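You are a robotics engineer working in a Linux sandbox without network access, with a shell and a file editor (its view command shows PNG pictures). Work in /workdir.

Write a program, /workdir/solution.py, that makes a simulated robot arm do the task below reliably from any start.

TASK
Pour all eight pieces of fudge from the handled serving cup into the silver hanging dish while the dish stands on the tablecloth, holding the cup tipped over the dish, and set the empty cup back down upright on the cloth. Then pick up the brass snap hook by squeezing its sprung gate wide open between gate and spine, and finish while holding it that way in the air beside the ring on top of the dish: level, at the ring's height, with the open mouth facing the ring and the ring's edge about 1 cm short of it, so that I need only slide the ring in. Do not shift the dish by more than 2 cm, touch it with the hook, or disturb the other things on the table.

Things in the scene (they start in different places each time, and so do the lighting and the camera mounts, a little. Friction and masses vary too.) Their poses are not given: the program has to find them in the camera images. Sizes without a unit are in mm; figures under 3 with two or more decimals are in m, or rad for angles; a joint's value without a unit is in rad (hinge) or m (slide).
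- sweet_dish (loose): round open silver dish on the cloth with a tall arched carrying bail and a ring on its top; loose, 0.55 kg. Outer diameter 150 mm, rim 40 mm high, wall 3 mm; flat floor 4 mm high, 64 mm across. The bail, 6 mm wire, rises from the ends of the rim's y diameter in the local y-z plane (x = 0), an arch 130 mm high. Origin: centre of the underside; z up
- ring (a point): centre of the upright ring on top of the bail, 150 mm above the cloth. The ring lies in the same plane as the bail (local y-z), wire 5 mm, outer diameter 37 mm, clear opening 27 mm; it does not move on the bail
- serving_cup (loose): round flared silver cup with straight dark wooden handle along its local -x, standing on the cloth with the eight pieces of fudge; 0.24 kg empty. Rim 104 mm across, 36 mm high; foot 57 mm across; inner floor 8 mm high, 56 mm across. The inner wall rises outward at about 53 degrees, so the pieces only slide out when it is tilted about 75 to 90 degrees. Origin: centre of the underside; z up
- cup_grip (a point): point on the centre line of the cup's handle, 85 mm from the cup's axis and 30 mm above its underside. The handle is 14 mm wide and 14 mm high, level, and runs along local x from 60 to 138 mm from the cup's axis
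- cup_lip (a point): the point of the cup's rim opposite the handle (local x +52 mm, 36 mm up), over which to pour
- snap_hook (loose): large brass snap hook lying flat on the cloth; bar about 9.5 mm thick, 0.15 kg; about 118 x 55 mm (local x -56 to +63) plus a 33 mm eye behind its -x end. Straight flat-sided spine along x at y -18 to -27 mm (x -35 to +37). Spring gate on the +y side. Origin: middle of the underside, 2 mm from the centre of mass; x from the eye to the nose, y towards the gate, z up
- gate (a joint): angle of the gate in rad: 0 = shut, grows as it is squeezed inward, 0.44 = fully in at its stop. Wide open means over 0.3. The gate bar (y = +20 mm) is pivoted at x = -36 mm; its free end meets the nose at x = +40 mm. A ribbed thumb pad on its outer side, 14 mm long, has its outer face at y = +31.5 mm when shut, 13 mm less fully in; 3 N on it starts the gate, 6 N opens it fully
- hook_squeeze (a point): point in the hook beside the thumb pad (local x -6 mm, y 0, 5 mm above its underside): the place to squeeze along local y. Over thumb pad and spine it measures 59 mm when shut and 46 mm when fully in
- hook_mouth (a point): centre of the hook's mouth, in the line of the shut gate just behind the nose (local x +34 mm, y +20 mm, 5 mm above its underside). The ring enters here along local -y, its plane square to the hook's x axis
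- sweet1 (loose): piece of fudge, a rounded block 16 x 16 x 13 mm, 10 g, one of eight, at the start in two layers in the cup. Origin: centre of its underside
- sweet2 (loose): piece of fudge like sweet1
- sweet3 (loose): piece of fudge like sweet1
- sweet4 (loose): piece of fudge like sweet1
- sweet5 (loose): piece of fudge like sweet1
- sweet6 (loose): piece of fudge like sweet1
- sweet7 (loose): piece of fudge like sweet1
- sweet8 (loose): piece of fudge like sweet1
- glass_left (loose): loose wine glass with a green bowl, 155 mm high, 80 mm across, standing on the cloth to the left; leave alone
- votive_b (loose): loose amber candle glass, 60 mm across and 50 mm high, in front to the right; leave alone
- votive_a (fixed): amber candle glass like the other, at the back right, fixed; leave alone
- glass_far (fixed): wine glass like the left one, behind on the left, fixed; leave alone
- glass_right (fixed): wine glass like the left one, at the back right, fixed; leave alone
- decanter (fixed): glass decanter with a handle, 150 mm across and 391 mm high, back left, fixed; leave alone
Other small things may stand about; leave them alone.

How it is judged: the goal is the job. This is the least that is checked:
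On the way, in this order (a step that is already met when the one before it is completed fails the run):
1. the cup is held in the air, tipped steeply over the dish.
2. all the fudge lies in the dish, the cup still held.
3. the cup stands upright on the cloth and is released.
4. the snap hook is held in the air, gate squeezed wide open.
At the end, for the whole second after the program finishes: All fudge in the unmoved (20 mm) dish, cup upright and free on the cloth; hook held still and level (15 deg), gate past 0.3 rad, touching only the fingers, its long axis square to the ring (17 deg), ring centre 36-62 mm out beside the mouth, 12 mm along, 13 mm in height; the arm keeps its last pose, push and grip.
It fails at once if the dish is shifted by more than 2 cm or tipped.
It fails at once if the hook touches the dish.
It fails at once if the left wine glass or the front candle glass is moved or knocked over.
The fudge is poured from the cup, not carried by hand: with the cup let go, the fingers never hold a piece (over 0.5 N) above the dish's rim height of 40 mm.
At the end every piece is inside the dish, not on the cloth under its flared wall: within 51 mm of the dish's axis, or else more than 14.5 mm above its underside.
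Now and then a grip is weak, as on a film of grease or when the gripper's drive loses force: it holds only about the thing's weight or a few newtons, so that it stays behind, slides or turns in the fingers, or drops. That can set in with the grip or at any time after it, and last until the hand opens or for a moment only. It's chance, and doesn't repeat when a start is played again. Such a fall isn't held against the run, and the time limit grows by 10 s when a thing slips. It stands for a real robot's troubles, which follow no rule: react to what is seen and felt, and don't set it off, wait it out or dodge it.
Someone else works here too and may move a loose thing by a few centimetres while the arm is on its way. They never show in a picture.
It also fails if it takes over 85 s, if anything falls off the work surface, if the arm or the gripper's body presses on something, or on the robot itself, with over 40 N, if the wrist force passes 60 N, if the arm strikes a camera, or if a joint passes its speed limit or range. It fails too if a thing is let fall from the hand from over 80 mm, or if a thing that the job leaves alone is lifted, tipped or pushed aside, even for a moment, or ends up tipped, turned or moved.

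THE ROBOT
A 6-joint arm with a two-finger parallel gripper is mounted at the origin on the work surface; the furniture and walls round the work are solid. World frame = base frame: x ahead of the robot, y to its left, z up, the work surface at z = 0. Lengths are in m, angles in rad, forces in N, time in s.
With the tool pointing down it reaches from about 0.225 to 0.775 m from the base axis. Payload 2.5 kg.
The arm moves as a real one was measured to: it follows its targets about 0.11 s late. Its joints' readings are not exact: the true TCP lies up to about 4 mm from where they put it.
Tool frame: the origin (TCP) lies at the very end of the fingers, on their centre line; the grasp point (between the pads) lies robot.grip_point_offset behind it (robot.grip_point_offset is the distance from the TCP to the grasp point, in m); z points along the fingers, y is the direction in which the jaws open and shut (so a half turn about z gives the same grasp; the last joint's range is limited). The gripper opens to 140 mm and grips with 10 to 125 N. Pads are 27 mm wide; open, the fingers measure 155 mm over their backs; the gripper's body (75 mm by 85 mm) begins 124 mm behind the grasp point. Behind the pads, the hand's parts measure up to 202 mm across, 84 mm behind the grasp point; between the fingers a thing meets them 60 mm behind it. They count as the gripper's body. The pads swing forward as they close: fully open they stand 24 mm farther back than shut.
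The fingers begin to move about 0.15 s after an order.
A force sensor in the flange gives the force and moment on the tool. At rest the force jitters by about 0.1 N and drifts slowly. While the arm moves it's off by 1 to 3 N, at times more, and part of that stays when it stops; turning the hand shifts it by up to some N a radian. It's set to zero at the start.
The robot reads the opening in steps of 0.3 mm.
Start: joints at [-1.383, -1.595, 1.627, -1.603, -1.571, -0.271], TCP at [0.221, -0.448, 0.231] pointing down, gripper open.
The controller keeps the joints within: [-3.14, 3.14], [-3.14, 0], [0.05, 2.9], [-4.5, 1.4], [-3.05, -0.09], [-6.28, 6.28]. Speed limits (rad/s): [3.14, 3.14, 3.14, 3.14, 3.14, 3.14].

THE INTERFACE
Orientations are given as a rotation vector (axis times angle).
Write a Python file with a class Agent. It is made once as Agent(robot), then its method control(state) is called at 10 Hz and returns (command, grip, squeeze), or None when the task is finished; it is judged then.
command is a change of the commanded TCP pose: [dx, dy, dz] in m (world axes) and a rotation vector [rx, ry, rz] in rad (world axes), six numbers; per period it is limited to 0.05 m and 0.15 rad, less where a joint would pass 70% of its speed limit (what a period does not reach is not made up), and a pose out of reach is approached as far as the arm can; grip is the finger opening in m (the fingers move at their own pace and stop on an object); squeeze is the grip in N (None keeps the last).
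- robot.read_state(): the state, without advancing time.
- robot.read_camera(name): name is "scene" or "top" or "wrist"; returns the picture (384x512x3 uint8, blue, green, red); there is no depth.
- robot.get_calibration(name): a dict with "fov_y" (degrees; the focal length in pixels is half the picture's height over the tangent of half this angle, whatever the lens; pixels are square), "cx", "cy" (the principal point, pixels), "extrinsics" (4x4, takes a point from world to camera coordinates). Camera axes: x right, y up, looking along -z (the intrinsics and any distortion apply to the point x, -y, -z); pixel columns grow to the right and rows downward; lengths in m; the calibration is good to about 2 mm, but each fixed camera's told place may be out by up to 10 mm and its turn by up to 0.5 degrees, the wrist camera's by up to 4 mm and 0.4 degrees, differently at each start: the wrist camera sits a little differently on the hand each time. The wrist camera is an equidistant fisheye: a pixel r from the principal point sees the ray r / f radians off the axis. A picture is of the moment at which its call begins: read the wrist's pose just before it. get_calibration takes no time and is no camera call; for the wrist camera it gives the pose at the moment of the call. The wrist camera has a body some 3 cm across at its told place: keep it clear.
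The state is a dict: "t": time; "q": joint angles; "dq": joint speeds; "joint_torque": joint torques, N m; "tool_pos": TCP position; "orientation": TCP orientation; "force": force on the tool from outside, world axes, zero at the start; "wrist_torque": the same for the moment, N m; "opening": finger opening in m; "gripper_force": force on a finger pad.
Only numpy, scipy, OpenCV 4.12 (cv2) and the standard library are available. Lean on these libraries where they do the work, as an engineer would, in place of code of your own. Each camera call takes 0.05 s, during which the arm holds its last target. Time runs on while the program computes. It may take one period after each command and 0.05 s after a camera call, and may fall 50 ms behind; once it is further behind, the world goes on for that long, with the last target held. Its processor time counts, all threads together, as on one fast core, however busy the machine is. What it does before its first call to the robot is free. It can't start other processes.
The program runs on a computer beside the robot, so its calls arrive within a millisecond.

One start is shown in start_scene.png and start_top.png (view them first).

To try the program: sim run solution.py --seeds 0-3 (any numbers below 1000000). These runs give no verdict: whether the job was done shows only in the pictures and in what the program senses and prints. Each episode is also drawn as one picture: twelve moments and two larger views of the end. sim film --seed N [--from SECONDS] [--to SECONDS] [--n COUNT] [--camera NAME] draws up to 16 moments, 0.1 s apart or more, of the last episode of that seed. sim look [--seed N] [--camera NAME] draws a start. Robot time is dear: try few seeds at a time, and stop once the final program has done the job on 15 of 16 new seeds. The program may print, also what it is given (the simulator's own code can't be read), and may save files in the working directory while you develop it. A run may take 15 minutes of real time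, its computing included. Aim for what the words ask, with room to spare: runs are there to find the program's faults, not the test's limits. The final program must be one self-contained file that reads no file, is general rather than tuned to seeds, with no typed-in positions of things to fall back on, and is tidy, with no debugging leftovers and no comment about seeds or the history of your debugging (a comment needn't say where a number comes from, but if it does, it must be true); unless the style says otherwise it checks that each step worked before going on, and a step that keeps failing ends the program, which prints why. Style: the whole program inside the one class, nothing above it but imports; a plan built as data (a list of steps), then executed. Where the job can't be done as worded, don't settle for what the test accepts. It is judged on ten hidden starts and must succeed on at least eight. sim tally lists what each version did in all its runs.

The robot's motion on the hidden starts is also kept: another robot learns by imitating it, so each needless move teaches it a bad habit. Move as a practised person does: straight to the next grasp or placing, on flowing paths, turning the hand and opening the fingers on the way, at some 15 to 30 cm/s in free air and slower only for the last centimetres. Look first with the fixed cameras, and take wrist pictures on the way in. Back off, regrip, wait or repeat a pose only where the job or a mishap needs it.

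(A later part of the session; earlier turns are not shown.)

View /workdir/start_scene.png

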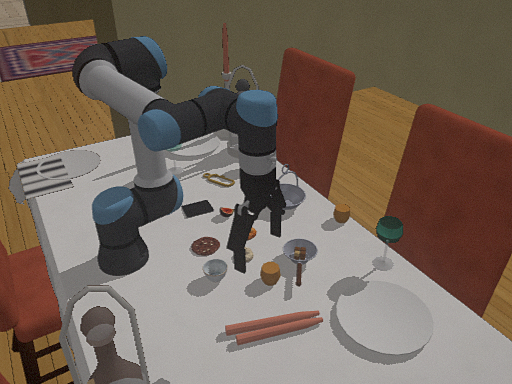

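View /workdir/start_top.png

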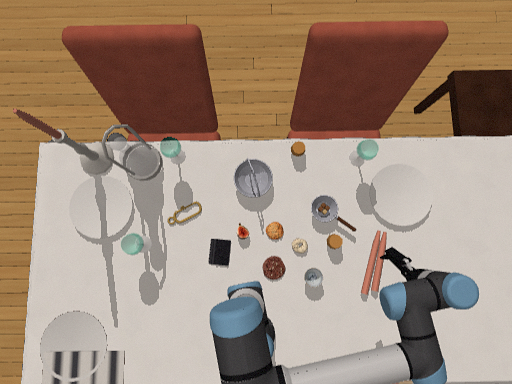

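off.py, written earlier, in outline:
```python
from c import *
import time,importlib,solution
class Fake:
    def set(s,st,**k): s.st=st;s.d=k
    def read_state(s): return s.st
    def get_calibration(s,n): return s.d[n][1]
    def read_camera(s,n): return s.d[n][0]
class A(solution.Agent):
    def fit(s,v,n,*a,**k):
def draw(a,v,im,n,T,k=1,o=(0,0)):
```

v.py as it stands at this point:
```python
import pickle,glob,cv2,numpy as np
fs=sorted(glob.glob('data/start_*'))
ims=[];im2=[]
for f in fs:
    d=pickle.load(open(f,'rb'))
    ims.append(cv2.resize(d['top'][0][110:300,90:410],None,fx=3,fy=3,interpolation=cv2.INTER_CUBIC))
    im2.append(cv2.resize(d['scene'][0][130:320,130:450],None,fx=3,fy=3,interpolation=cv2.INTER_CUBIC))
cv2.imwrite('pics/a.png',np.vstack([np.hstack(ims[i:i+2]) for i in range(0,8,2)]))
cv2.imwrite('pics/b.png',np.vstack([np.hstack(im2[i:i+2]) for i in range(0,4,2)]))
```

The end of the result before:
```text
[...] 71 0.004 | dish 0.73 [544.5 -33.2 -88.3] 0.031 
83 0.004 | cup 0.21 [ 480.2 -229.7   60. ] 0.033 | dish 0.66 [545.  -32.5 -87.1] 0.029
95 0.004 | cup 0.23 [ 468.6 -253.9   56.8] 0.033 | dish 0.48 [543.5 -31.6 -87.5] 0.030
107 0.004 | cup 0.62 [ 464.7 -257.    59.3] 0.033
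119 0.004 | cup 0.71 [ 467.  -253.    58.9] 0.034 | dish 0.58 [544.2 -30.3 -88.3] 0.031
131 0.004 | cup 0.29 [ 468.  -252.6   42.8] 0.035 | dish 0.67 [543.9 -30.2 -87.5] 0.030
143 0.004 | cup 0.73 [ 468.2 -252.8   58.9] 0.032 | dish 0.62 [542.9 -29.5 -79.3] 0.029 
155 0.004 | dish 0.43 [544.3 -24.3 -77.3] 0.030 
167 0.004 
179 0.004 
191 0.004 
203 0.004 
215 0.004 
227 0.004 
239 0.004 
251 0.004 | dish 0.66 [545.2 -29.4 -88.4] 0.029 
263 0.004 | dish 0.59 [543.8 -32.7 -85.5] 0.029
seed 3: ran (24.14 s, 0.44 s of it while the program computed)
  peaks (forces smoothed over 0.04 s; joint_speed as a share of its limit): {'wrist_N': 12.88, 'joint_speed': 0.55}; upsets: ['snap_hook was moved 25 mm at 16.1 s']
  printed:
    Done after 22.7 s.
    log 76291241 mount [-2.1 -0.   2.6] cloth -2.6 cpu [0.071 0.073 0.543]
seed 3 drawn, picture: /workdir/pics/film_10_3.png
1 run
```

View /workdir/pics/film_10_3.png

```bash
cd /workdir; cat > show.py <<'E'
from off import *
import sys,os
f=f'data/run_{sys.argv[1]}.pkl';D=pickle.load(open(f,'rb'));t0,t1=float(sys.argv[2]),float(sys.argv[3]);mode=sys.argv[4] if len(sys.argv)>4 else ''
r=Fake();a=A(r);a.white=D['white'];a.mount_error=D['mount'];K=[1000,1000,1000,57.3,57.3,57.3]
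if 'l' in mode:
  for e in D['log']:
    s=e['st']
    if t0<=s['t']<=t1: print(f"{s['t']:.2f}",e['step'],(a.vector(a.measured_hand(s))*K).round(1),s['force'].round(1),s['wrist_torque'].round(2),round(s['opening']*1000,1),round(s['gripper_force'],1))
P=[p for p in D['pics'] if t0<=p['st']['t']<=t1]
if 'f' in mode:
  for p in P: print(f"{p['st']['t']:.2f}",' | '.join(f"{n} {sc:.2f} {(a.vector(H if n in('bowl','open hook') else T)*K).round(1).tolist()}" for n,T,sc,H in p['fits']))
ims=[]
for i in np.unique(np.linspace(0,len(P)-1,16).round().astype(int)):
    p=P[i];r.set(p['st'],**{p['name']:(p['im'],p['cal'])});v=a.look(p['name']);im=p['im'].copy()
    for n,T,sc,H in p['fits']:
        if n in a.models: draw(a,v,im,n,T)
    cv2.putText(im,f"{p['st']['t']:.1f}",(5,25),0,.8,(0,0,255),2);ims.append(im)
while len(ims)%4: ims.append(ims[0]*0)
cv2.imwrite('pics/a.png',np.vstack([np.hstack(ims[i:i+4]) for i in range(0,len(ims),4)]))
E
python3 show.py 76291241 3 23 lf
```

View /workdir/pics/a.png

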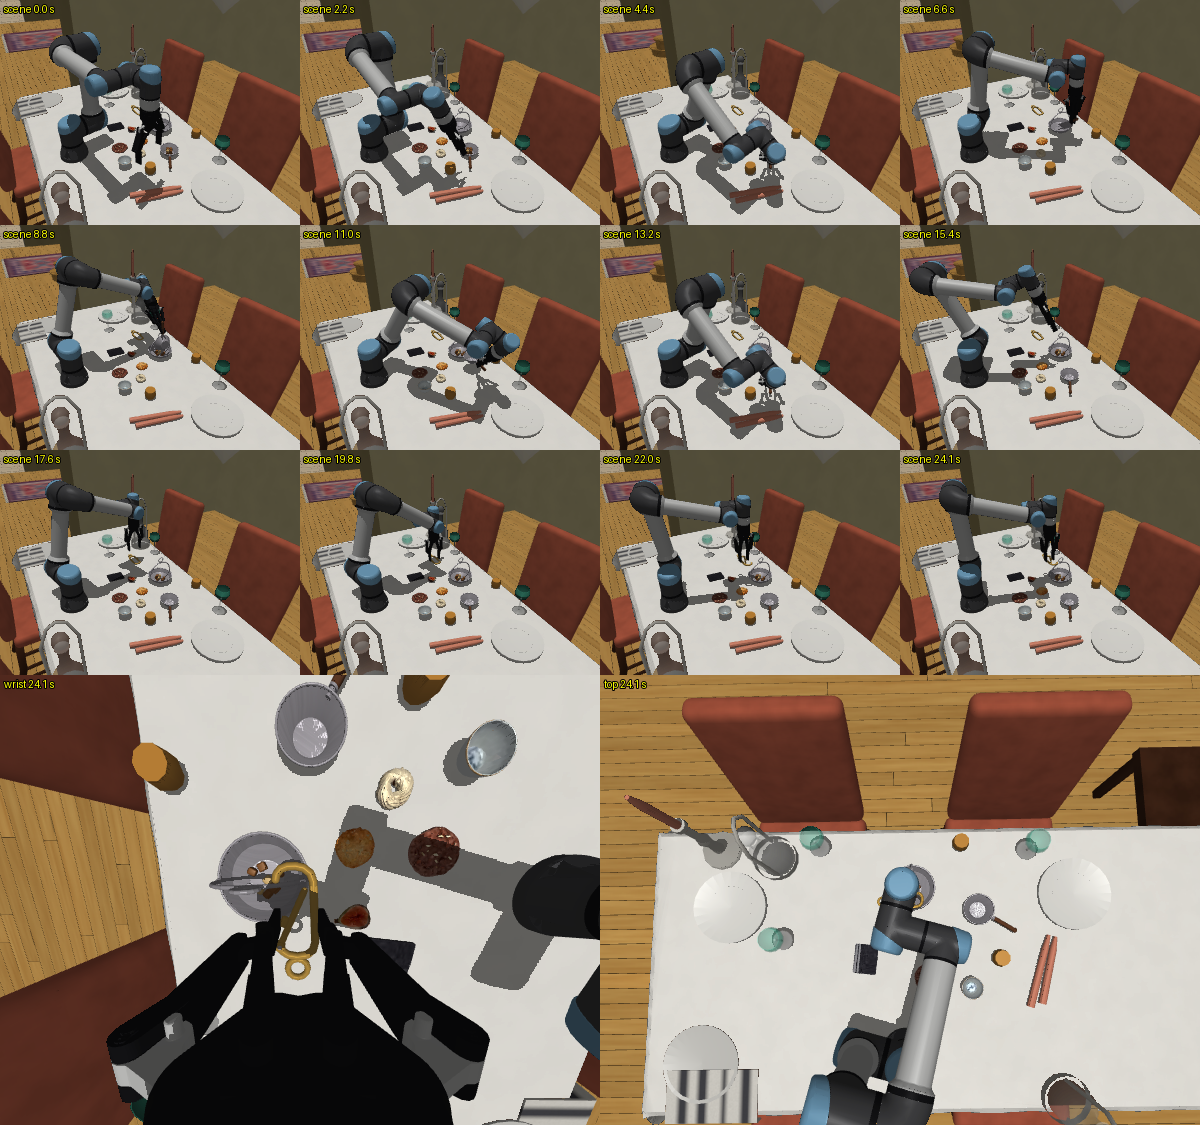

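```text
3.04 grasp_cup/glide [ 402.3 -334.8  110.    42.9    0.   -37.4] [-2.7 -1.6 -0.4] [-0.8   0.89  0.02] 35.9 0.0
3.14 grasp_cup/glide [ 410.7 -329.7  102.4   47.8    0.1  -39.2] [-2.9 -0.6 -0.5] [-0.91  0.84  0.02] 35.9 0.0
3.29 grasp_cup/glide [ 420.  -323.8   92.4   53.4    0.   -41.1] [-3.1 -1.  -0.5] [-0.96  0.81  0.09] 35.9 0.0
3.39 grasp_cup/glide [ 425.9 -320.6   81.9   56.9   -0.   -42.3] [-1.8 -2.5 -0.1] [-1.08  0.58 -0.08] 35.9 0.0
3.49 grasp_cup/glide [ 428.5 -318.7   65.4   58.5    0.   -42.8] [-1.1 -1.5 -0.3] [-1.16  0.66 -0.04] 35.9 0.0
3.64 grasp_cup/glide [ 428.9 -318.3   46.7   58.9    0.   -43. ] [-1.8 -1.4  0.1] [-1.09  0.65  0.01] 35.9 0.0
3.74 grasp_cup/glide [ 428.9 -319.    35.    58.9    0.   -43. ] [-1.2 -0.1  0.2] [-1.15  0.7   0.01] 35.9 0.0
3.84 grasp_cup/glide [ 428.8 -319.    24.8   58.9    0.   -43. ] [-2.1 -0.7 -1.1] [-1.18  0.71  0.03] 35.9 0.0
3.99 grasp_cup/glide [ 429.  -318.7   17.7   58.8    0.   -43. ] [-1.4 -0.8 -1.3] [-1.19  0.72  0.02] 35.9 0.0
4.09 grasp_cup/close_fingers/hold [ 429.8 -317.8   17.    58.7    0.   -43. ] [-2.2 -0.3 -0. ] [-1.11  0.69  0.02] 35.9 0.0
4.19 grasp_cup/close_fingers/hold [ 430.1 -317.4   16.4   58.6    0.   -43. ] [-1.9 -0.4 -0.7] [-1.14  0.7   0.02] 35.9 0.0
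4.29 grasp_cup/close_fingers/hold [ 430.1 -317.3   16.3   58.6    0.   -43. ] [-1.6 -0.8 -0.5] [-1.13  0.7   0.01] 26.1 0.0
4.39 grasp_cup/close_fingers [ 430.2 -317.4   16.3   58.6   -0.   -43. ] [-3.  -1.   2.1] [-0.63  0.59  0.19] 10.5 88.7
4.49 pour/glide [ 430.2 -317.4   16.4   58.6   -0.   -43. ] [-2.8 -0.9  2. ] [-0.69  0.58  0.17] 10.5 88.8
4.59 pour/glide [ 430.1 -317.2   17.4   58.6    0.   -43. ] [-1.8 -1.1 -4.7] [-2.22  1.39  0.03] 10.5 88.5
4.69 pour/glide [ 430.4 -316.9   23.2   58.8    0.1  -43. ] [-2.  -0.7 -5.2] [-2.16  1.35  0.05] 10.5 88.4
4.84 pour/glide [ 433.1 -315.7   35.7   59.6    0.   -42.8] [-3.2 -0.1 -6.8] [-2.22  1.45  0.12] 10.5 88.4
4.94 pour/glide [ 438.9 -313.1   47.2   61.3    0.   -42.5] [-4.  -1.3 -5.2] [-2.1   1.23  0.07] 10.5 88.3
5.04 pour/glide [ 448.2 -308.5   57.8   63.9    0.   -42. ] [-1.9 -1.2 -4.7] [-2.09  1.08  0.04] 10.5 88.3
5.19 pour/glide [ 461.3 -301.3   66.6   67.7    0.   -41.4] [-3.8 -1.1 -4.3] [-2.27  1.12  0.18] 10.5 88.4
5.29 pour/glide [ 473.3 -294.7   71.1   71.     0.   -40.7] [-1.7 -1.9 -5.2] [-2.22  0.82  0.05] 10.5 88.4
5.39 pour/glide [ 487.6 -285.8   75.2   74.9    0.   -39.8] [-2.  -1.8 -3.9] [-2.28  0.63  0.02] 10.5 88.4
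5.54 pour/glide [ 504.1 -273.4   80.4   79.4    0.   -38.2] [-2.4 -2.8 -7. ] [-2.45  0.61  0.13] 10.5 88.3
5.64 pour/glide [ 514.8 -262.9   85.7   82.3    0.1  -35.9] [-1.4 -3.4 -4.7] [-2.28  0.27 -0.02] 10.5 88.3
5.74 pour/glide [ 524.4 -248.7   92.8   84.7    0.1  -32.4] [-1.3 -1.3 -3.9] [-2.    0.06 -0.06] 10.5 88.3
5.89 pour/glide [ 531.4 -231.6  102.1   86.5    0.1  -27.5] [-3.3 -2.1 -5.3] [-2.04  0.22  0.06] 10.5 88.3
5.99 pour/glide [ 535.6 -219.4  108.5   87.5    0.1  -23.5] [-2.5 -1.  -4.4] [-1.47  0.03 -0.  ] 10.5 88.3
6.09 pour/glide [ 538.4 -207.5  115.5   88.2    0.1  -19. ] [-1.7 -1.3 -4. ] [-1.16  0.   -0.01] 10.5 88.3
6.24 pour/glide [ 539.2 -196.2  123.    88.2    0.1  -14.1] [-2.4 -2.9 -3.8] [-1.23  0.   -0.01] 10.5 88.3
6.34 pour/glide [ 537.3 -189.1  127.5   87.4    0.2  -10.4] [-2.3 -1.6 -5.1] [-0.81  0.09  0.02] 10.5 88.2
6.44 pour/glide [ 536.2 -182.1  132.5   86.8    0.1   -6.5] [-2.  -1.3 -4.4] [-0.54  0.1   0.03] 10.5 88.2
6.59 pour/glide [ 536.2 -175.   137.7   86.6    0.1   -2.1] [-1.3 -2.2 -3.4] [-0.48  0.06  0.01] 10.5 88.3
6.69 pour/glide [ 536.1 -170.5  141.    86.5    0.1    1.2] [-2.3 -0.7 -4.6] [-0.16  0.07  0.01] 10.5 88.2
6.79 pour/glide [ 536.4 -165.2  144.9   86.5    0.1    4.7] [-1.7 -1.2 -5.1] [0.06 0.04 0.02] 10.5 88.2
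6.94 pour/glide [ 536.8 -158.8  149.5   86.5    0.1    8.7] [-2.2 -2.8 -4.5] [0.11 0.02 0.01] 10.5 88.3
7.04 pour/glide [ 537.  -153.6  152.8   86.6    0.1   11.7] [-1.6 -3.1 -4.4] [0.44 0.02 0.  ] 10.5 88.2
7.14 pour/glide [ 537.3 -147.9  156.4   86.6    0.1   14.9] [-1.2 -1.3 -5.6] [0.65 0.02 0.  ] 10.5 88.2
7.29 pour/glide [ 537.8 -141.2  160.4   86.6    0.1   18.7] [-2.6 -3.3 -4.3] [ 0.69 -0.01  0.01] 10.5 88.3
7.39 pour/glide [ 538.  -136.2  163.2   86.6    0.1   21.5] [-2.4 -1.8 -4.1] [ 0.97 -0.01  0.02] 10.5 88.3
7.49 pour/glide [ 538.3 -130.5  166.    86.6    0.1   24.5] [-1.3 -2.1 -3.6] [ 1.13 -0.02 -0.  ] 10.5 88.3
7.64 pour/glide [ 538.9 -123.8  168.9   86.6    0.1   27.8] [-2.1 -2.8 -3.5] [ 1.15 -0.02  0.  ] 10.5 88.3
7.74 pour/glide [ 539.5 -118.6  170.8   86.6    0.1   30.3] [-2.1 -2.3 -3.8] [ 1.4   0.01 -0.  ] 10.5 88.3
7.84 pour/glide [ 539.9 -112.8  172.8   86.6    0.1   33. ] [-2.4 -2.6 -3. ] [ 1.51 -0.06  0.01] 10.5 88.3
7.99 pour/glide [ 540.3 -106.   174.8   86.7    0.1   36.2] [-2.7 -2.1 -2.9] [ 1.51 -0.07  0.01] 10.5 88.4
8.09 pour/glide [ 540.1 -100.9  176.2   86.7    0.1   38.5] [-1.8 -1.8 -2.8] [ 1.69 -0.05 -0.02] 10.5 88.4
8.19 pour/glide [540.2 -95.2 177.3  86.7   0.1  41.1] [-2.1 -2.7 -3.5] [ 1.84 -0.06 -0.01] 10.5 88.4
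8.34 pour/glide [540.8 -88.5 178.5  86.8   0.1  44. ] [-2.  -3.2 -2.3] [ 1.81 -0.06 -0.01] 10.5 88.4
8.44 pour/glide [541.3 -82.8 179.2  86.9   0.1  46.2] [-1.8 -1.3 -2.8] [ 2.05 -0.07 -0.02] 10.5 88.4
8.54 pour/glide [541.7 -77.4 179.6  86.9   0.1  48.5] [-1.5 -1.8 -3.3] [ 2.13 -0.08 -0.02] 10.5 88.4
8.69 pour/glide [542.2 -71.4 180.   86.9   0.1  51.1] [-1.9 -1.7 -2.3] [ 2.12 -0.06 -0.01] 10.5 88.4
8.79 pour/hold [542.7 -67.6 180.1  87.    0.1  52.8] [-1.9 -0.6 -3.3] [ 2.37 -0.08 -0.01] 10.5 88.4
8.89 pour/hold [542.9 -65.4 180.1  87.    0.1  53.7] [-1.6 -0.8 -3.8] [ 2.39 -0.09 -0.01] 10.5 88.4
8.99 set_cup_down/glide [543.  -65.  180.2  87.    0.1  53.9] [-1.6 -1.  -3.2] [ 2.34 -0.09 -0.01] 10.5 88.5
9.14 set_cup_down/glide [542.9 -65.7 180.1  87.    0.1  53.6] [-1.7 -0.8 -3.7] [ 2.44 -0.07 -0.01] 10.5 88.4
9.24 set_cup_down/glide [542.6 -69.5 180.1  87.    0.1  52. ] [-2.2 -0.1 -3.4] [ 2.41 -0.08 -0.01] 10.5 88.5
9.39 set_cup_down/glide [542.  -78.2 180.4  86.9   0.1  48.5] [-2.5  0.1 -4.7] [ 2.43 -0.08 -0.03] 10.5 88.5
9.49 set_cup_down/glide [541.1 -88.6 179.5  86.9   0.2  44.2] [-1.5 -0.1 -2.4] [ 2.15 -0.1  -0.01] 10.5 88.5
9.59 set_cup_down/glide [ 540.2 -103.1  178.    86.8    0.3   38.2] [-2.6 -0.9 -1.8] [ 1.77 -0.07 -0.  ] 10.5 88.5
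9.74 set_cup_down/glide [ 539.4 -121.   175.2   86.9    0.2   30.7] [-1.2  0.4 -2.6] [ 1.71 -0.04 -0.02] 10.5 88.4
9.84 set_cup_down/glide [ 538.7 -134.1  170.8   86.9    0.3   24.8] [-1.9 -1.2 -2.8] [ 1.17 -0.05  0.  ] 10.5 88.4
9.94 set_cup_down/glide [ 538.  -148.5  165.3   86.9    0.3   18.2] [-1.8 -1.7 -1.5] [ 0.79 -0.02 -0.  ] 10.5 88.4
10.09 set_cup_down/glide [ 537.3 -164.3  158.2   86.9    0.2   10.5] [-1.3  1.5 -3.1] [ 0.71 -0.01  0.01] 10.5 88.4
10.19 set_cup_down/glide [ 536.8 -174.9  151.4   87.     0.3    4.6] [-1.8 -0.2 -3.1] [0.16 0.01 0.01] 10.5 88.4
10.29 set_cup_down/glide [ 536.1 -186.7  143.4   87.1    0.3   -2. ] [-1.5 -2.7 -1.7] [-0.23  0.03  0.01] 10.5 88.4
10.44 set_cup_down/glide [ 535.5 -200.   133.7   87.     0.2   -9.5] [-3.7  0.4 -2.7] [-0.28  0.03  0.02] 10.5 88.4
10.54 set_cup_down/glide [ 535.1 -209.7  125.3   87.1    0.2  -15.2] [-1.5 -0.4 -1.5] [-0.83  0.06  0.02] 10.5 88.4
10.64 set_cup_down/glide [ 534.5 -221.4  114.9   87.1    0.2  -21.5] [-2.6 -1.3 -4. ] [-1.2   0.07  0.02] 10.5 88.4
10.79 set_cup_down/glide [ 533.5 -235.5  102.6   87.     0.1  -28.6] [-2.3  1.6 -2.1] [-1.14  0.03 -0.02] 10.5 88.4
10.89 set_cup_down/glide [ 531.  -247.    93.1   86.4    0.1  -33.6] [-0.7 -0.9 -4.7] [-1.73 -0.05 -0.08] 10.5 88.4
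10.99 set_cup_down/glide [ 522.4 -261.2   82.9   84.2    0.1  -38.2] [ 0.5 -2.5 -4.1] [-2.12  0.06 -0.12] 10.5 88.4
11.14 set_cup_down/glide [ 506.7 -276.9   74.5   80.     0.   -41.6] [ 0.7 -1.  -4.4] [-1.96  0.11 -0.2 ] 10.5 88.4
11.24 set_cup_down/glide [ 492.4 -286.7   70.8   76.1    0.   -42.6] [-2.6 -0.5 -4.1] [-2.18  0.5  -0.02] 10.5 88.4
11.34 set_cup_down/glide [ 476.5 -295.8   67.7   71.8    0.   -42.9] [-1.9 -1.3 -3. ] [-2.07  0.71  0.02] 10.5 88.4
11.49 set_cup_down/glide [ 459.7 -304.4   63.2   67.1   -0.   -43. ] [-1.4 -0.9 -3.1] [-1.88  0.67 -0.1 ] 10.5 88.4
11.59 set_cup_down/glide [ 449.  -309.4   57.2   64.    -0.   -43. ] [-2.3 -1.1 -3.2] [-1.91  0.95  0.04] 10.5 88.4
11.69 set_cup_down/glide [ 439.7 -313.5   48.6   61.4    0.   -43. ] [-2.2 -0.3 -3.5] [-1.88  1.12  0.06] 10.5 88.4
11.84 set_cup_down/glide [ 433.  -316.2   37.4   59.5    0.   -43. ] [-1.6 -0.2 -3.6] [-1.79  1.05  0.  ] 10.5 88.4
11.94 set_cup_down/glide [ 431.  -317.    29.4   58.9    0.   -43. ] [-1.5  0.2 -3.5] [-1.85  1.16  0.04] 10.5 88.4
12.04 set_cup_down/touch_down [ 430.1 -317.2   23.    58.6    0.   -43. ] [-2.4 -0.6 -4.4] [-1.9   1.21  0.04] 10.5 88.4
12.19 set_cup_down/touch_down [ 430.  -317.3   20.3   58.6    0.   -43. ] [-1.6 -0.8 -3.5] [-1.84  1.13  0.02] 10.5 88.4
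12.29 set_cup_down/touch_down [ 430.  -317.4   20.    58.6    0.   -43. ] [-1.5 -0.6 -3.5] [-1.81  1.12  0.02] 10.5 88.4
12.39 set_cup_down/touch_down [ 430.1 -317.4   19.2   58.6    0.   -43. ] [-1.7 -0.6 -3.2] [-1.82  1.13  0.02] 10.5 88.4
12.49 set_cup_down/touch_down [ 430.  -317.4   18.2   58.6    0.   -43. ] [-1.6 -0.7 -3.6] [-1.84  1.13  0.01] 10.5 88.4
12.59 set_cup_down/touch_down [ 430.  -317.4   17.2   58.6    0.   -43. ] [-1.9 -0.2 -4.2] [-1.84  1.13  0.01] 10.5 88.4
12.69 set_cup_down/open_fingers [ 430.1 -317.4   16.3   58.6   -0.   -43. ] [-3.3 -1.3  1.9] [-0.72  0.65  0.21] 10.5 88.9
12.79 set_cup_down/open_fingers [ 430.3 -317.5   15.8   58.5   -0.   -43. ] [-4.4 -1.9  6.7] [0.29 0.29 0.43] 10.5 89.3
12.89 set_cup_down/open_fingers [ 430.2 -317.4   15.6   58.6   -0.   -43. ] [-2.1 -0.8 -1.4] [-1.15  0.7   0.02] 20.3 0.0
12.99 grasp_hook/glide [ 430.2 -317.4   15.4   58.6   -0.   -43. ] [-2.1 -0.6 -1.4] [-1.14  0.7   0.02] 35.9 0.0
13.14 grasp_hook/glide [ 430.1 -317.2   16.5   58.6    0.   -43. ] [-2.1 -0.5 -2.1] [-1.2   0.75  0.03] 35.9 0.0
13.24 grasp_hook/glide [ 430.2 -316.9   22.6   58.5    0.   -43. ] [-2.5 -1.5 -2.3] [-1.23  0.75  0.01] 35.9 0.0
13.39 grasp_hook/glide [ 430.4 -315.8   35.9   58.1    0.   -42.9] [-1.9 -1.5 -2.9] [-1.28  0.78 -0.01] 35.9 0.0
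13.49 grasp_hook/glide [ 431.  -312.8   51.7   57.3    0.   -42.7] [-0.  -0.8 -2.5] [-1.25  0.75 -0.04] 35.9 0.0
13.59 grasp_hook/glide [ 432.1 -306.8   72.8   55.6    0.   -42.2] [-1.8 -2.8 -4.6] [-1.18  0.76 -0.03] 35.9 0.0
13.74 grasp_hook/glide [ 433.9 -296.6   97.7   52.9   -0.   -41.3] [-2.6 -3.  -1.6] [-1.24  0.86 -0.04] 35.9 0.0
13.84 grasp_hook/glide [ 435.6 -286.8  115.3   50.3    0.   -40.6] [-2.2 -2.2 -1.9] [-1.06  0.83 -0.02] 45.8 0.0
13.94 grasp_hook/glide [ 437.7 -274.7  134.    47.1    0.   -39.6] [-2.8 -0.9 -1. ] [-0.94  0.86 -0.  ] 70.9 0.0
14.09 grasp_hook/glide [ 440.2 -259.3  153.9   43.1    0.   -38.5] [-3.2 -2.1 -2.6] [-1.06  0.98 -0.08] 78.0 0.0
14.19 grasp_hook/glide [ 442.2 -246.1  167.4   39.8    0.1  -37.5] [-1.3 -1.9 -1.5] [-0.83  0.92 -0.03] 78.0 0.0
14.29 grasp_hook/glide [ 444.7 -230.8  180.8   35.8    0.1  -36.3] [-0.7  0.1 -1.1] [-0.7   0.93 -0.01] 78.0 0.0
14.44 grasp_hook/glide [ 447.7 -212.1  193.7   31.1    0.   -34.9] [-2.1 -1.6 -2.4] [-0.79  1.04 -0.09] 78.0 0.0
14.54 grasp_hook/glide [ 450.2 -197.1  201.6   27.2    0.1  -33.7] [-2.1 -0.9 -1.2] [-0.54  0.97 -0.02] 78.0 0.0
14.64 grasp_hook/glide [ 453.  -180.   208.9   22.8    0.1  -32.4] [-2.3 -1.4 -1. ] [-0.43  0.98 -0.  ] 78.0 0.0
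14.79 grasp_hook/glide [ 456.2 -159.8  216.    17.6    0.   -30.9] [-1.9 -2.5 -1.5] [-0.51  1.03 -0.11] 78.0 0.0
14.89 grasp_hook/glide [ 458.8 -144.1  219.8   13.4    0.1  -29.6] [-2.2 -1.2 -0.6] [-0.27  0.98 -0.02] 78.0 0.0
14.99 grasp_hook/glide [ 461.7 -126.2  223.4    8.8    0.1  -28.2] [-1.5 -0.7 -1.6] [-0.16  0.94 -0.  ] 78.0 0.0
15.14 grasp_hook/glide [ 465.1 -105.5  226.6    3.3    0.   -26.7] [-1.2 -0.8  0.1] [-0.23  0.95 -0.08] 78.0 0.0
15.24 grasp_hook/glide [467.7 -89.8 227.9  -1.    0.1 -25.4] [-3.  -1.1 -0.5] [-0.04  0.87 -0.02] 78.0 0.0
15.34 grasp_hook/glide [470.7 -71.8 229.   -5.7   0.1 -24.1] [-1.   0.2 -1. ] [ 0.08  0.82 -0.01] 78.0 0.0
15.49 grasp_hook/glide [474.1 -50.9 229.7 -11.1   0.1 -22.6] [-1.2 -1.4 -0.8] [-0.01  0.83 -0.07] 78.0 0.0
15.59 grasp_hook/glide [476.6 -35.4 229.4 -15.4   0.1 -21.3] [-1.7 -0.3 -1.1] [ 0.14  0.71 -0.02] 78.0 0.0
15.69 grasp_hook/glide [479.5 -17.7 228.7 -20.    0.1 -20. ] [ 0.3 -0.6 -1.3] [ 0.23  0.65 -0.01] 78.0 0.0
15.84 grasp_hook/glide [483.    2.8 227.2 -25.4   0.1 -18.4] [-1.4 -1.4 -1.6] [ 0.13  0.66 -0.05] 78.0 0.0
15.94 grasp_hook/glide [485.6  18.3 225.4 -29.6   0.1 -17.2] [-0.3 -1.1 -0.9] [ 0.24  0.52 -0.02] 78.0 0.0
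16.04 grasp_hook/glide [488.7  36.  222.8 -34.3   0.1 -15.9] [-2.1 -1.6 -1.4] [ 0.28  0.47 -0.01] 78.0 0.0
16.19 grasp_hook/glide [492.   56.5 218.6 -39.6   0.1 -14.3] [-0.7 -2.2 -0.6] [ 0.18  0.45 -0.04] 78.0 0.0
16.29 grasp_hook/glide [494.6  72.1 214.8 -43.8   0.1 -13.1] [-0.9 -0.9  0.5] [ 0.27  0.35 -0.01] 78.0 0.0
16.39 grasp_hook/glide [497.6  89.4 209.4 -48.3   0.1 -11.8] [-1.4 -1.   0.6] [ 0.28  0.27 -0.  ] 78.0 0.0
16.54 grasp_hook/glide [499.7 111.1 201.9 -53.4   0.  -10.3] [-0.4 -2.6 -0.2] [ 0.03  0.19 -0.02] 78.0 0.0
16.64 grasp_hook/glide [498.5 132.8 195.2 -57.3   0.1  -9.2] [-1.7 -0.2  1. ] [ 0.26  0.21 -0.01] 78.0 0.0
16.74 grasp_hook/glide [498.3 154.4 186.5 -61.4   0.1  -7.9] [-0.2 -1.2 -0.9] [ 0.27  0.16 -0.  ] 78.0 0.0
16.89 grasp_hook/glide [499.4 176.4 174.7 -66.1   0.   -6.5] [-1.2 -0.1 -0.7] [0.09 0.14 0.  ] 78.0 0.0
16.99 grasp_hook/glide [501.3 191.3 164.3 -69.4   0.1  -5.4] [ 0.6 -1.2  0.3] [ 0.14  0.06 -0.  ] 78.0 0.0
17.09 grasp_hook/glide [503.4 207.1 151.9 -73.3   0.1  -4.3] [0.2 0.8 0.8] [0.13 0.03 0.  ] 78.0 0.0
17.24 grasp_hook/glide [505.9 224.9 136.6 -77.8   0.   -3. ] [-0.5 -2.2 -0.8] [-0.01  0.05  0.  ] 78.0 0.0
17.34 grasp_hook/glide [508.2 238.  123.8 -81.5   0.1  -2. ] [-0.5 -0.7 -0.4] [0.05 0.01 0.  ] 78.0 0.0
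17.44 grasp_hook/glide [510.1 251.1 107.7 -84.9   0.1  -1.1] [ 0.  -0.6 -0.7] [ 0.05 -0.02  0.01] 78.0 0.0
17.59 grasp_hook/glide [511.7 262.4  86.4 -87.7   0.   -0.2] [ 0.4 -0.1  0.9] [ 0.01 -0.02  0.01] 78.0 0.0
17.69 grasp_hook/glide [512.2 265.2  68.2 -88.4   0.   -0. ] [ 1.  -0.8  0.7] [ 0.02  0.01 -0.  ] 78.0 0.0
17.79 grasp_hook/glide [512.1 265.7  49.5 -88.5  -0.   -0. ] [ 0.6  0.2 -0.2] [-0.02  0.    0.  ] 78.0 0.0
17.94 grasp_hook/glide [512.1 265.7  31.5 -88.6  -0.   -0. ] [ 0.2 -0.5  0.4] [-0.01 -0.01  0.01] 78.0 0.0
18.04 grasp_hook/glide [512.1 265.6  21.  -88.6  -0.   -0. ] [-0.3 -2.  -0.5] [-0.04  0.02 -0.  ] 78.0 0.0
18.14 grasp_hook/glide [512.  265.6  11.8 -88.6  -0.   -0. ] [ 0.9 -2.3 -0.6] [-0.03 -0.01  0.  ] 78.0 0.0
18.29 grasp_hook/touch_down [512.  265.5   4.1 -88.6  -0.   -0. ] [ 1.  -0.2  0.2] [-0.03  0.    0.01] 78.0 0.0
18.39 grasp_hook/touch_down [511.9 265.3   0.9 -88.6  -0.   -0. ] [ 0.4 -1.5 -0.5] [-0.03  0.01 -0.  ] 78.0 0.0
18.49 grasp_hook/touch_down [512.  265.3   0.  -88.6  -0.   -0. ] [ 0.8 -1.6 -0.4] [-0.02 -0.    0.  ] 78.0 0.0
18.59 grasp_hook/touch_down [512.1 265.3  -0.7 -88.6  -0.   -0. ] [ 0.8 -1.1 -0.4] [-0.03  0.    0.01] 78.0 0.0
18.69 grasp_hook/touch_down [512.1 265.3  -1.5 -88.6  -0.   -0. ] [ 0.3 -0.5 -0.9] [-0.01  0.01  0.01] 78.0 0.0
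18.79 grasp_hook/touch_down [512.1 265.3  -2.3 -88.6   0.   -0. ] [ 0.6 -0.3 -0.8] [-0.01  0.01  0.  ] 78.0 0.0
18.89 grasp_hook/touch_down [512.1 265.3  -3.1 -88.6   0.    0. ] [ 0.6 -0.5 -0.6] [-0.01  0.    0.01] 78.0 0.0
18.99 grasp_hook/touch_down [512.1 265.3  -3.9 -88.6   0.   -0. ] [ 0.6 -0.6 -0.6] [-0.02  0.01  0.  ] 78.0 0.0
19.09 grasp_hook/touch_down [512.1 265.3  -4.7 -88.6   0.   -0. ] [ 0.4 -0.7 -0.7] [-0.01  0.    0.01] 78.0 0.0
19.19 grasp_hook/touch_down [512.1 265.3  -5.5 -88.6  -0.   -0. ] [-0.1 -0.8 -0.6] [-0.02  0.01 -0.  ] 78.0 0.0
19.29 grasp_hook/touch_down [512.1 265.3  -6.3 -88.6   0.   -0. ] [ 0.1 -1.2 -0.2] [-0.03  0.01  0.01] 78.0 0.0
19.39 grasp_hook/touch_down [512.1 265.3  -7.1 -88.6   0.   -0. ] [ 0.1 -1.2 -0.2] [-0.02  0.01 -0.  ] 78.0 0.0
19.49 grasp_hook/touch_down [512.1 265.3  -7.9 -88.6   0.    0. ] [ 0.  -1.3 -0.1] [-0.03  0.01  0.  ] 78.0 0.0
19.59 grasp_hook [512.1 265.4  -8.5 -88.6   0.    0. ] [-2.  -2.1  8.7] [-0.34  1.19  0.03] 78.0 4.5
19.69 grasp_hook/close_fingers/hold [512.  265.3  -7.8 -88.6  -0.   -0. ] [ 0.6 -0.7 -1. ] [-0.04  0.02 -0.  ] 78.0 0.0
19.79 grasp_hook/close_fingers/hold [512.2 265.4  -4.1 -88.6   0.    0. ] [ 0.8 -1.5 -0.3] [-0.02 -0.01  0.  ] 68.1 0.0
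19.89 grasp_hook/close_fingers/hold [512.5 265.5  -2.5 -88.6   0.1   0. ] [-1.1 -0.4 22.3] [0.02 0.96 0.03] 44.1 36.1
19.99 grasp_hook/close_fingers [512.9 265.6  -2.1 -88.6   0.1   0. ] [1.9 0.9 7.2] [ 0.29 -0.48 -0.05] 43.7 38.8
20.09 offer_hook/glide [512.9 265.6  -2.1 -88.6   0.1   0. ] [1.7 1.  7.5] [ 0.31 -0.5  -0.03] 43.7 38.8
20.19 offer_hook/glide [512.3 265.4  -1.4 -88.6   0.    0. ] [ 0.1 -0.6 -2.5] [-0.05  0.04  0.  ] 43.4 39.5
20.29 offer_hook/glide [511.7 265.1   4.1 -88.6  -0.1  -0. ] [-0.5 -0.2 -4. ] [-0.01  0.01 -0.01] 43.4 39.5
20.44 offer_hook/glide [511.5 264.2  17.5 -88.6  -0.1  -0. ] [-0.1 -0.6 -4.5] [0.   0.02 0.  ] 43.4 39.5
20.54 offer_hook/glide [510.8 261.7  33.7 -88.6  -0.1  -0. ] [ 1.4 -1.  -2.4] [ 0.04 -0.02  0.01] 43.4 39.5
20.64 offer_hook/glide [509.4 255.7  55.8 -88.7  -0.   -0. ] [ 0.2  0.3 -2.9] [ 0.08 -0.03  0.01] 43.4 39.5
20.79 offer_hook/glide [506.1 243.8  82.1 -88.8   0.    0. ] [ 0.7 -0.3 -4.9] [ 0.18 -0.03  0.  ] 43.4 39.5
20.89 offer_hook/glide [502.1 229.5  99.4 -88.9  -0.    0. ] [ 1.  -0.1 -0.5] [ 0.1  -0.04  0.01] 43.4 39.5
20.99 offer_hook/glide [496.8 210.2 115.2 -89.1   0.    0. ] [-0.2  0.6 -1.2] [ 0.05 -0.01 -0.  ] 43.4 39.5
21.14 offer_hook/glide [489.6 185.  128.6 -89.4   0.1   0. ] [ 1.4  1.5 -1.7] [ 0.22 -0.06  0.  ] 43.4 39.5
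21.24 offer_hook/glide [483.5 163.7 134.7 -89.6   0.    0. ] [-0.4  0.9 -1.5] [ 0.04 -0.01 -0.  ] 43.4 39.5
21.34 offer_hook/glide [476.7 139.2 139.1 -89.8   0.1   0. ] [-0.2 -0.  -3.2] [-0.01 -0.    0.  ] 43.4 39.5
21.49 offer_hook/glide [468.4 110.7 142.4 -89.9   0.1   0. ] [ 1.6  2.5 -1.4] [ 0.23 -0.06  0.  ] 43.4 39.5
21.59 offer_hook/glide [462.1  88.1 144.3 -89.7   0.1   0. ] [-0.7 -0.3 -1.1] [0.02 0.01 0.  ] 43.4 39.5
21.69 offer_hook/glide [455.8  63.5 146.4 -89.6   0.1   0. ] [ 0.6  0.  -0.5] [-0.03  0.04 -0.  ] 43.4 39.5
21.84 offer_hook/glide [449.4  36.6 148.3 -89.7   0.1   0. ] [ 0.3  0.9 -1.3] [ 0.19 -0.03  0.01] 43.4 39.5
21.94 offer_hook/glide [446.8  18.2 148.7 -89.5   0.1   0. ] [-1.5 -0.6 -1. ] [-0.1   0.17 -0.01] 43.4 39.5
22.04 offer_hook/glide [451.2   5.7 146.9 -89.5   0.1   0. ] [-0.6 -1.9 -2.4] [-0.3   0.21 -0.01] 43.4 39.5
22.19 offer_hook/glide [464.3   3.3 144.  -89.6   0.1   0. ] [-0.8 -0.7 -1.7] [-0.05  0.12  0.01] 43.4 39.5
22.29 offer_hook/glide [473.8   3.5 143.2 -89.8   0.1   0. ] [ 0.2 -0.4 -1.2] [-0.02 -0.04  0.  ] 43.4 39.5
22.39 offer_hook/glide [480.9   3.8 142.8 -89.9   0.1   0. ] [-0.1 -0.3 -2.1] [-0.   -0.08 -0.  ] 43.4 39.5
22.54 offer_hook/hold [484.1   3.8 142.7 -89.8   0.1   0. ] [-0.3 -0.6 -1.5] [-0.01 -0.01  0.01] 43.4 39.5
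22.64 offer_hook/hold [484.4   3.3 142.7 -89.6   0.1   0. ] [-0.  -1.  -2.1] [-0.03  0.02 -0.  ] 43.4 39.5
22.74  [484.4   3.2 142.8 -89.5   0.1   0. ] [ 0.2 -0.8 -1.6] [-0.01  0.02 -0.  ] 43.4 39.5
3.14 cup 0.72 [466.2, -256.2, 0.0, 58.9, 0.0, 0.0] | dish 0.63 [543.2, -33.7, 0.0, -88.8, 0.0, 0.0]
3.49 cup 0.68 [466.1, -257.3, 0.0, 58.9, 0.0, 0.0] | dish 0.52 [543.5, -32.9, 0.0, -87.1, 0.0, 0.0]
3.84 cup 0.72 [467.8, -255.8, 0.0, 58.6, 0.0, 0.0]
4.69 bowl 0.76 [40.6, 0.0, -62.2, 0.0, 0.0, 43.6]
5.04 dish 0.51 [544.5, -32.6, 0.0, -90.4, 0.0, 0.0] | bowl 0.77 [40.6, -0.0, -60.6, 0.0, 0.0, 43.8]
5.39 dish 0.58 [544.0, -35.1, 0.0, -88.3, 0.0, 0.0] | bowl 0.74 [41.6, -0.0, -59.8, 0.0, 0.0, 43.0]
5.74 dish 0.60 [544.3, -33.1, 0.0, -84.7, 0.0, 0.0] | bowl 0.66 [40.4, -0.0, -63.6, 0.0, 0.0, 46.5]
6.09 dish 0.61 [545.0, -33.0, 0.0, -89.2, 0.0, 0.0] | bowl 0.64 [40.9, 0.0, -63.9, 0.0, 0.0, 46.1]
6.44 dish 0.61 [544.8, -33.3, 0.0, -87.5, 0.0, 0.0] | bowl 0.64 [42.2, -0.0, -64.4, 0.0, 0.0, 44.6]
6.79 dish 0.59 [544.5, -32.6, 0.0, -86.7, 0.0, 0.0] | bowl 0.61 [41.0, 0.0, -59.3, 0.0, 0.0, 43.4]
7.14 dish 0.39 [541.9, -31.4, 0.0, -85.9, 0.0, 0.0] | bowl 0.59 [39.8, 0.0, -64.6, 0.0, 0.0, 43.0]
7.49 dish 0.42 [545.0, -31.8, 0.0, -86.7, 0.0, 0.0] | bowl 0.58 [39.8, 0.0, -62.9, 0.0, 0.0, 43.8]
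7.84 dish 0.43 [544.2, -31.1, 0.0, -87.1, 0.0, 0.0] | bowl 0.69 [43.0, -0.0, -60.7, 0.0, 0.0, 41.2]
8.19 dish 0.53 [544.6, -29.0, 0.0, -87.9, 0.0, 0.0] | bowl 0.74 [41.7, -0.0, -61.7, 0.0, 0.0, 43.2]
8.54 dish 0.49 [545.1, -28.8, 0.0, -88.3, 0.0, 0.0] | bowl 0.70 [41.2, 0.0, -59.3, 0.0, 0.0, 43.6]
8.99 dish 0.51 [545.0, -29.0, 0.0, -88.3, 0.0, 0.0] | bowl 0.73 [41.7, 0.0, -59.7, 0.0, 0.0, 43.4]
9.24 dish 0.51 [545.1, -29.0, 0.0, -85.9, 0.0, 0.0] | bowl 0.72 [41.6, -0.0, -60.1, 0.0, 0.0, 43.0]
9.59 dish 0.49 [543.9, -30.1, 0.0, -88.3, 0.0, 0.0] | bowl 0.71 [38.3, -0.0, -59.1, 0.0, 0.0, 46.3]
9.94 dish 0.36 [542.4, -31.7, 0.0, -112.9, 0.0, 0.0] | bowl 0.69 [42.1, 0.0, -63.2, 0.0, 0.0, 41.6]
10.29 dish 0.62 [545.8, -33.1, 0.0, -86.7, 0.0, 0.0] | bowl 0.64 [41.1, 0.0, -57.2, 0.0, 0.0, 43.6]
10.64 dish 0.51 [544.3, -25.9, 0.0, -83.4, 0.0, 0.0] | bowl 0.67 [41.1, -0.0, -68.2, 0.0, 0.0, 45.1]
10.99 dish 0.64 [544.8, -34.4, 0.0, -88.3, 0.0, 0.0] | bowl 0.73 [39.9, 0.0, -58.9, 0.0, 0.0, 45.1]
11.34 dish 0.62 [544.9, -34.1, 0.0, -89.5, 0.0, 0.0] | bowl 0.71 [42.0, 0.0, -64.1, 0.0, 0.0, 41.6]
11.69 dish 0.48 [545.9, -30.4, 0.0, -90.4, 0.0, 0.0] | bowl 0.77 [40.5, 0.0, -60.2, 0.0, 0.0, 44.0]
12.04 bowl 0.77 [40.6, 0.0, -62.2, 0.0, 0.0, 43.6]
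12.99 cup 0.69 [467.1, -255.1, 0.0, 59.3, 0.0, 0.0]
13.24 
13.59 dish 0.58 [543.9, -33.4, 0.0, -87.9, 0.0, 0.0]
13.94 hook 0.79 [521.7, 239.0, 0.0, -88.9, 0.0, 0.0] | dish 0.76 [544.4, -32.6, 0.0, -88.7, 0.0, 0.0]
14.29 hook 0.87 [521.5, 239.5, 0.0, -88.2, 0.0, 0.0] | dish 0.73 [544.9, -32.1, 0.0, -89.1, 0.0, 0.0]
14.64 hook 0.90 [521.5, 239.3, 0.0, -88.6, 0.0, 0.0] | dish 0.71 [544.4, -32.6, 0.0, -85.5, 0.0, 0.0]
14.99 hook 0.91 [521.5, 238.8, 0.0, -88.9, 0.0, 0.0] | dish 0.61 [544.1, -32.9, 0.0, -87.9, 0.0, 0.0]
15.34 hook 0.91 [521.0, 238.0, 0.0, -88.9, 0.0, 0.0] | dish 0.65 [541.4, -32.5, 0.0, -87.1, 0.0, 0.0]
15.69 hook 0.71 [521.0, 237.0, 0.0, -88.9, 0.0, 0.0] | dish 0.65 [544.4, -28.8, 0.0, -87.9, 0.0, 0.0]
16.04 hook 0.09 [562.8, 177.5, 0.0, -93.9, 0.0, 0.0] | dish 0.64 [545.1, -28.7, 0.0, -89.1, 0.0, 0.0]
16.39 hook 0.53 [509.2, 258.3, 0.0, -88.6, 0.0, 0.0] | dish 0.64 [546.9, -32.4, 0.0, -87.1, 0.0, 0.0]
16.74 hook 0.77 [509.5, 258.3, 0.0, -87.9, 0.0, 0.0] | dish 0.68 [545.8, -30.2, 0.0, -88.3, 0.0, 0.0]
17.09 hook 0.88 [510.0, 258.5, 0.0, -88.6, 0.0, 0.0]
17.44 hook 0.84 [510.2, 258.8, 0.0, -88.6, 0.0, 0.0]
17.79 hook 0.79 [510.2, 258.5, 0.0, -88.6, 0.0, 0.0]
18.14 hook 0.70 [510.2, 258.3, -2.6, -88.6, 0.0, 0.0]
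20.29 open hook 0.80 [4.8, 4.6, -0.5, 2.9, -0.1, -0.0]
20.64 open hook 0.79 [4.8, 4.6, -0.5, 2.9, -0.1, -0.0]
20.99 open hook 0.80 [4.8, 4.6, -0.5, 2.9, -0.1, -0.0]
21.34 dish 0.60 [545.1, -29.4, 0.0, -87.0, 0.0, 0.0] | open hook 0.80 [4.8, 4.6, -0.5, 2.9, -0.1, -0.0]
21.69 dish 0.66 [542.7, -31.3, 0.0, -86.6, 0.0, 0.0] | open hook 0.80 [4.8, 4.6, -0.5, 2.9, -0.1, -0.0]
22.04 dish 0.63 [542.7, -32.0, 0.0, -87.0, 0.0, 0.0] | open hook 0.80 [4.8, 4.6, -0.5, 2.9, -0.1, -0.0]
22.39 dish 0.56 [543.0, -32.5, 0.0, -86.6, 0.0, 0.0] | open hook 0.78 [4.8, 4.6, -0.5, 2.9, -0.1, -0.0]
22.74 dish 0.57 [543.0, -32.5, 0.0, -86.6, 0.0, 0.0] | open hook 0.76 [4.8, 4.6, -0.5, 2.9, -0.1, -0.0]
```

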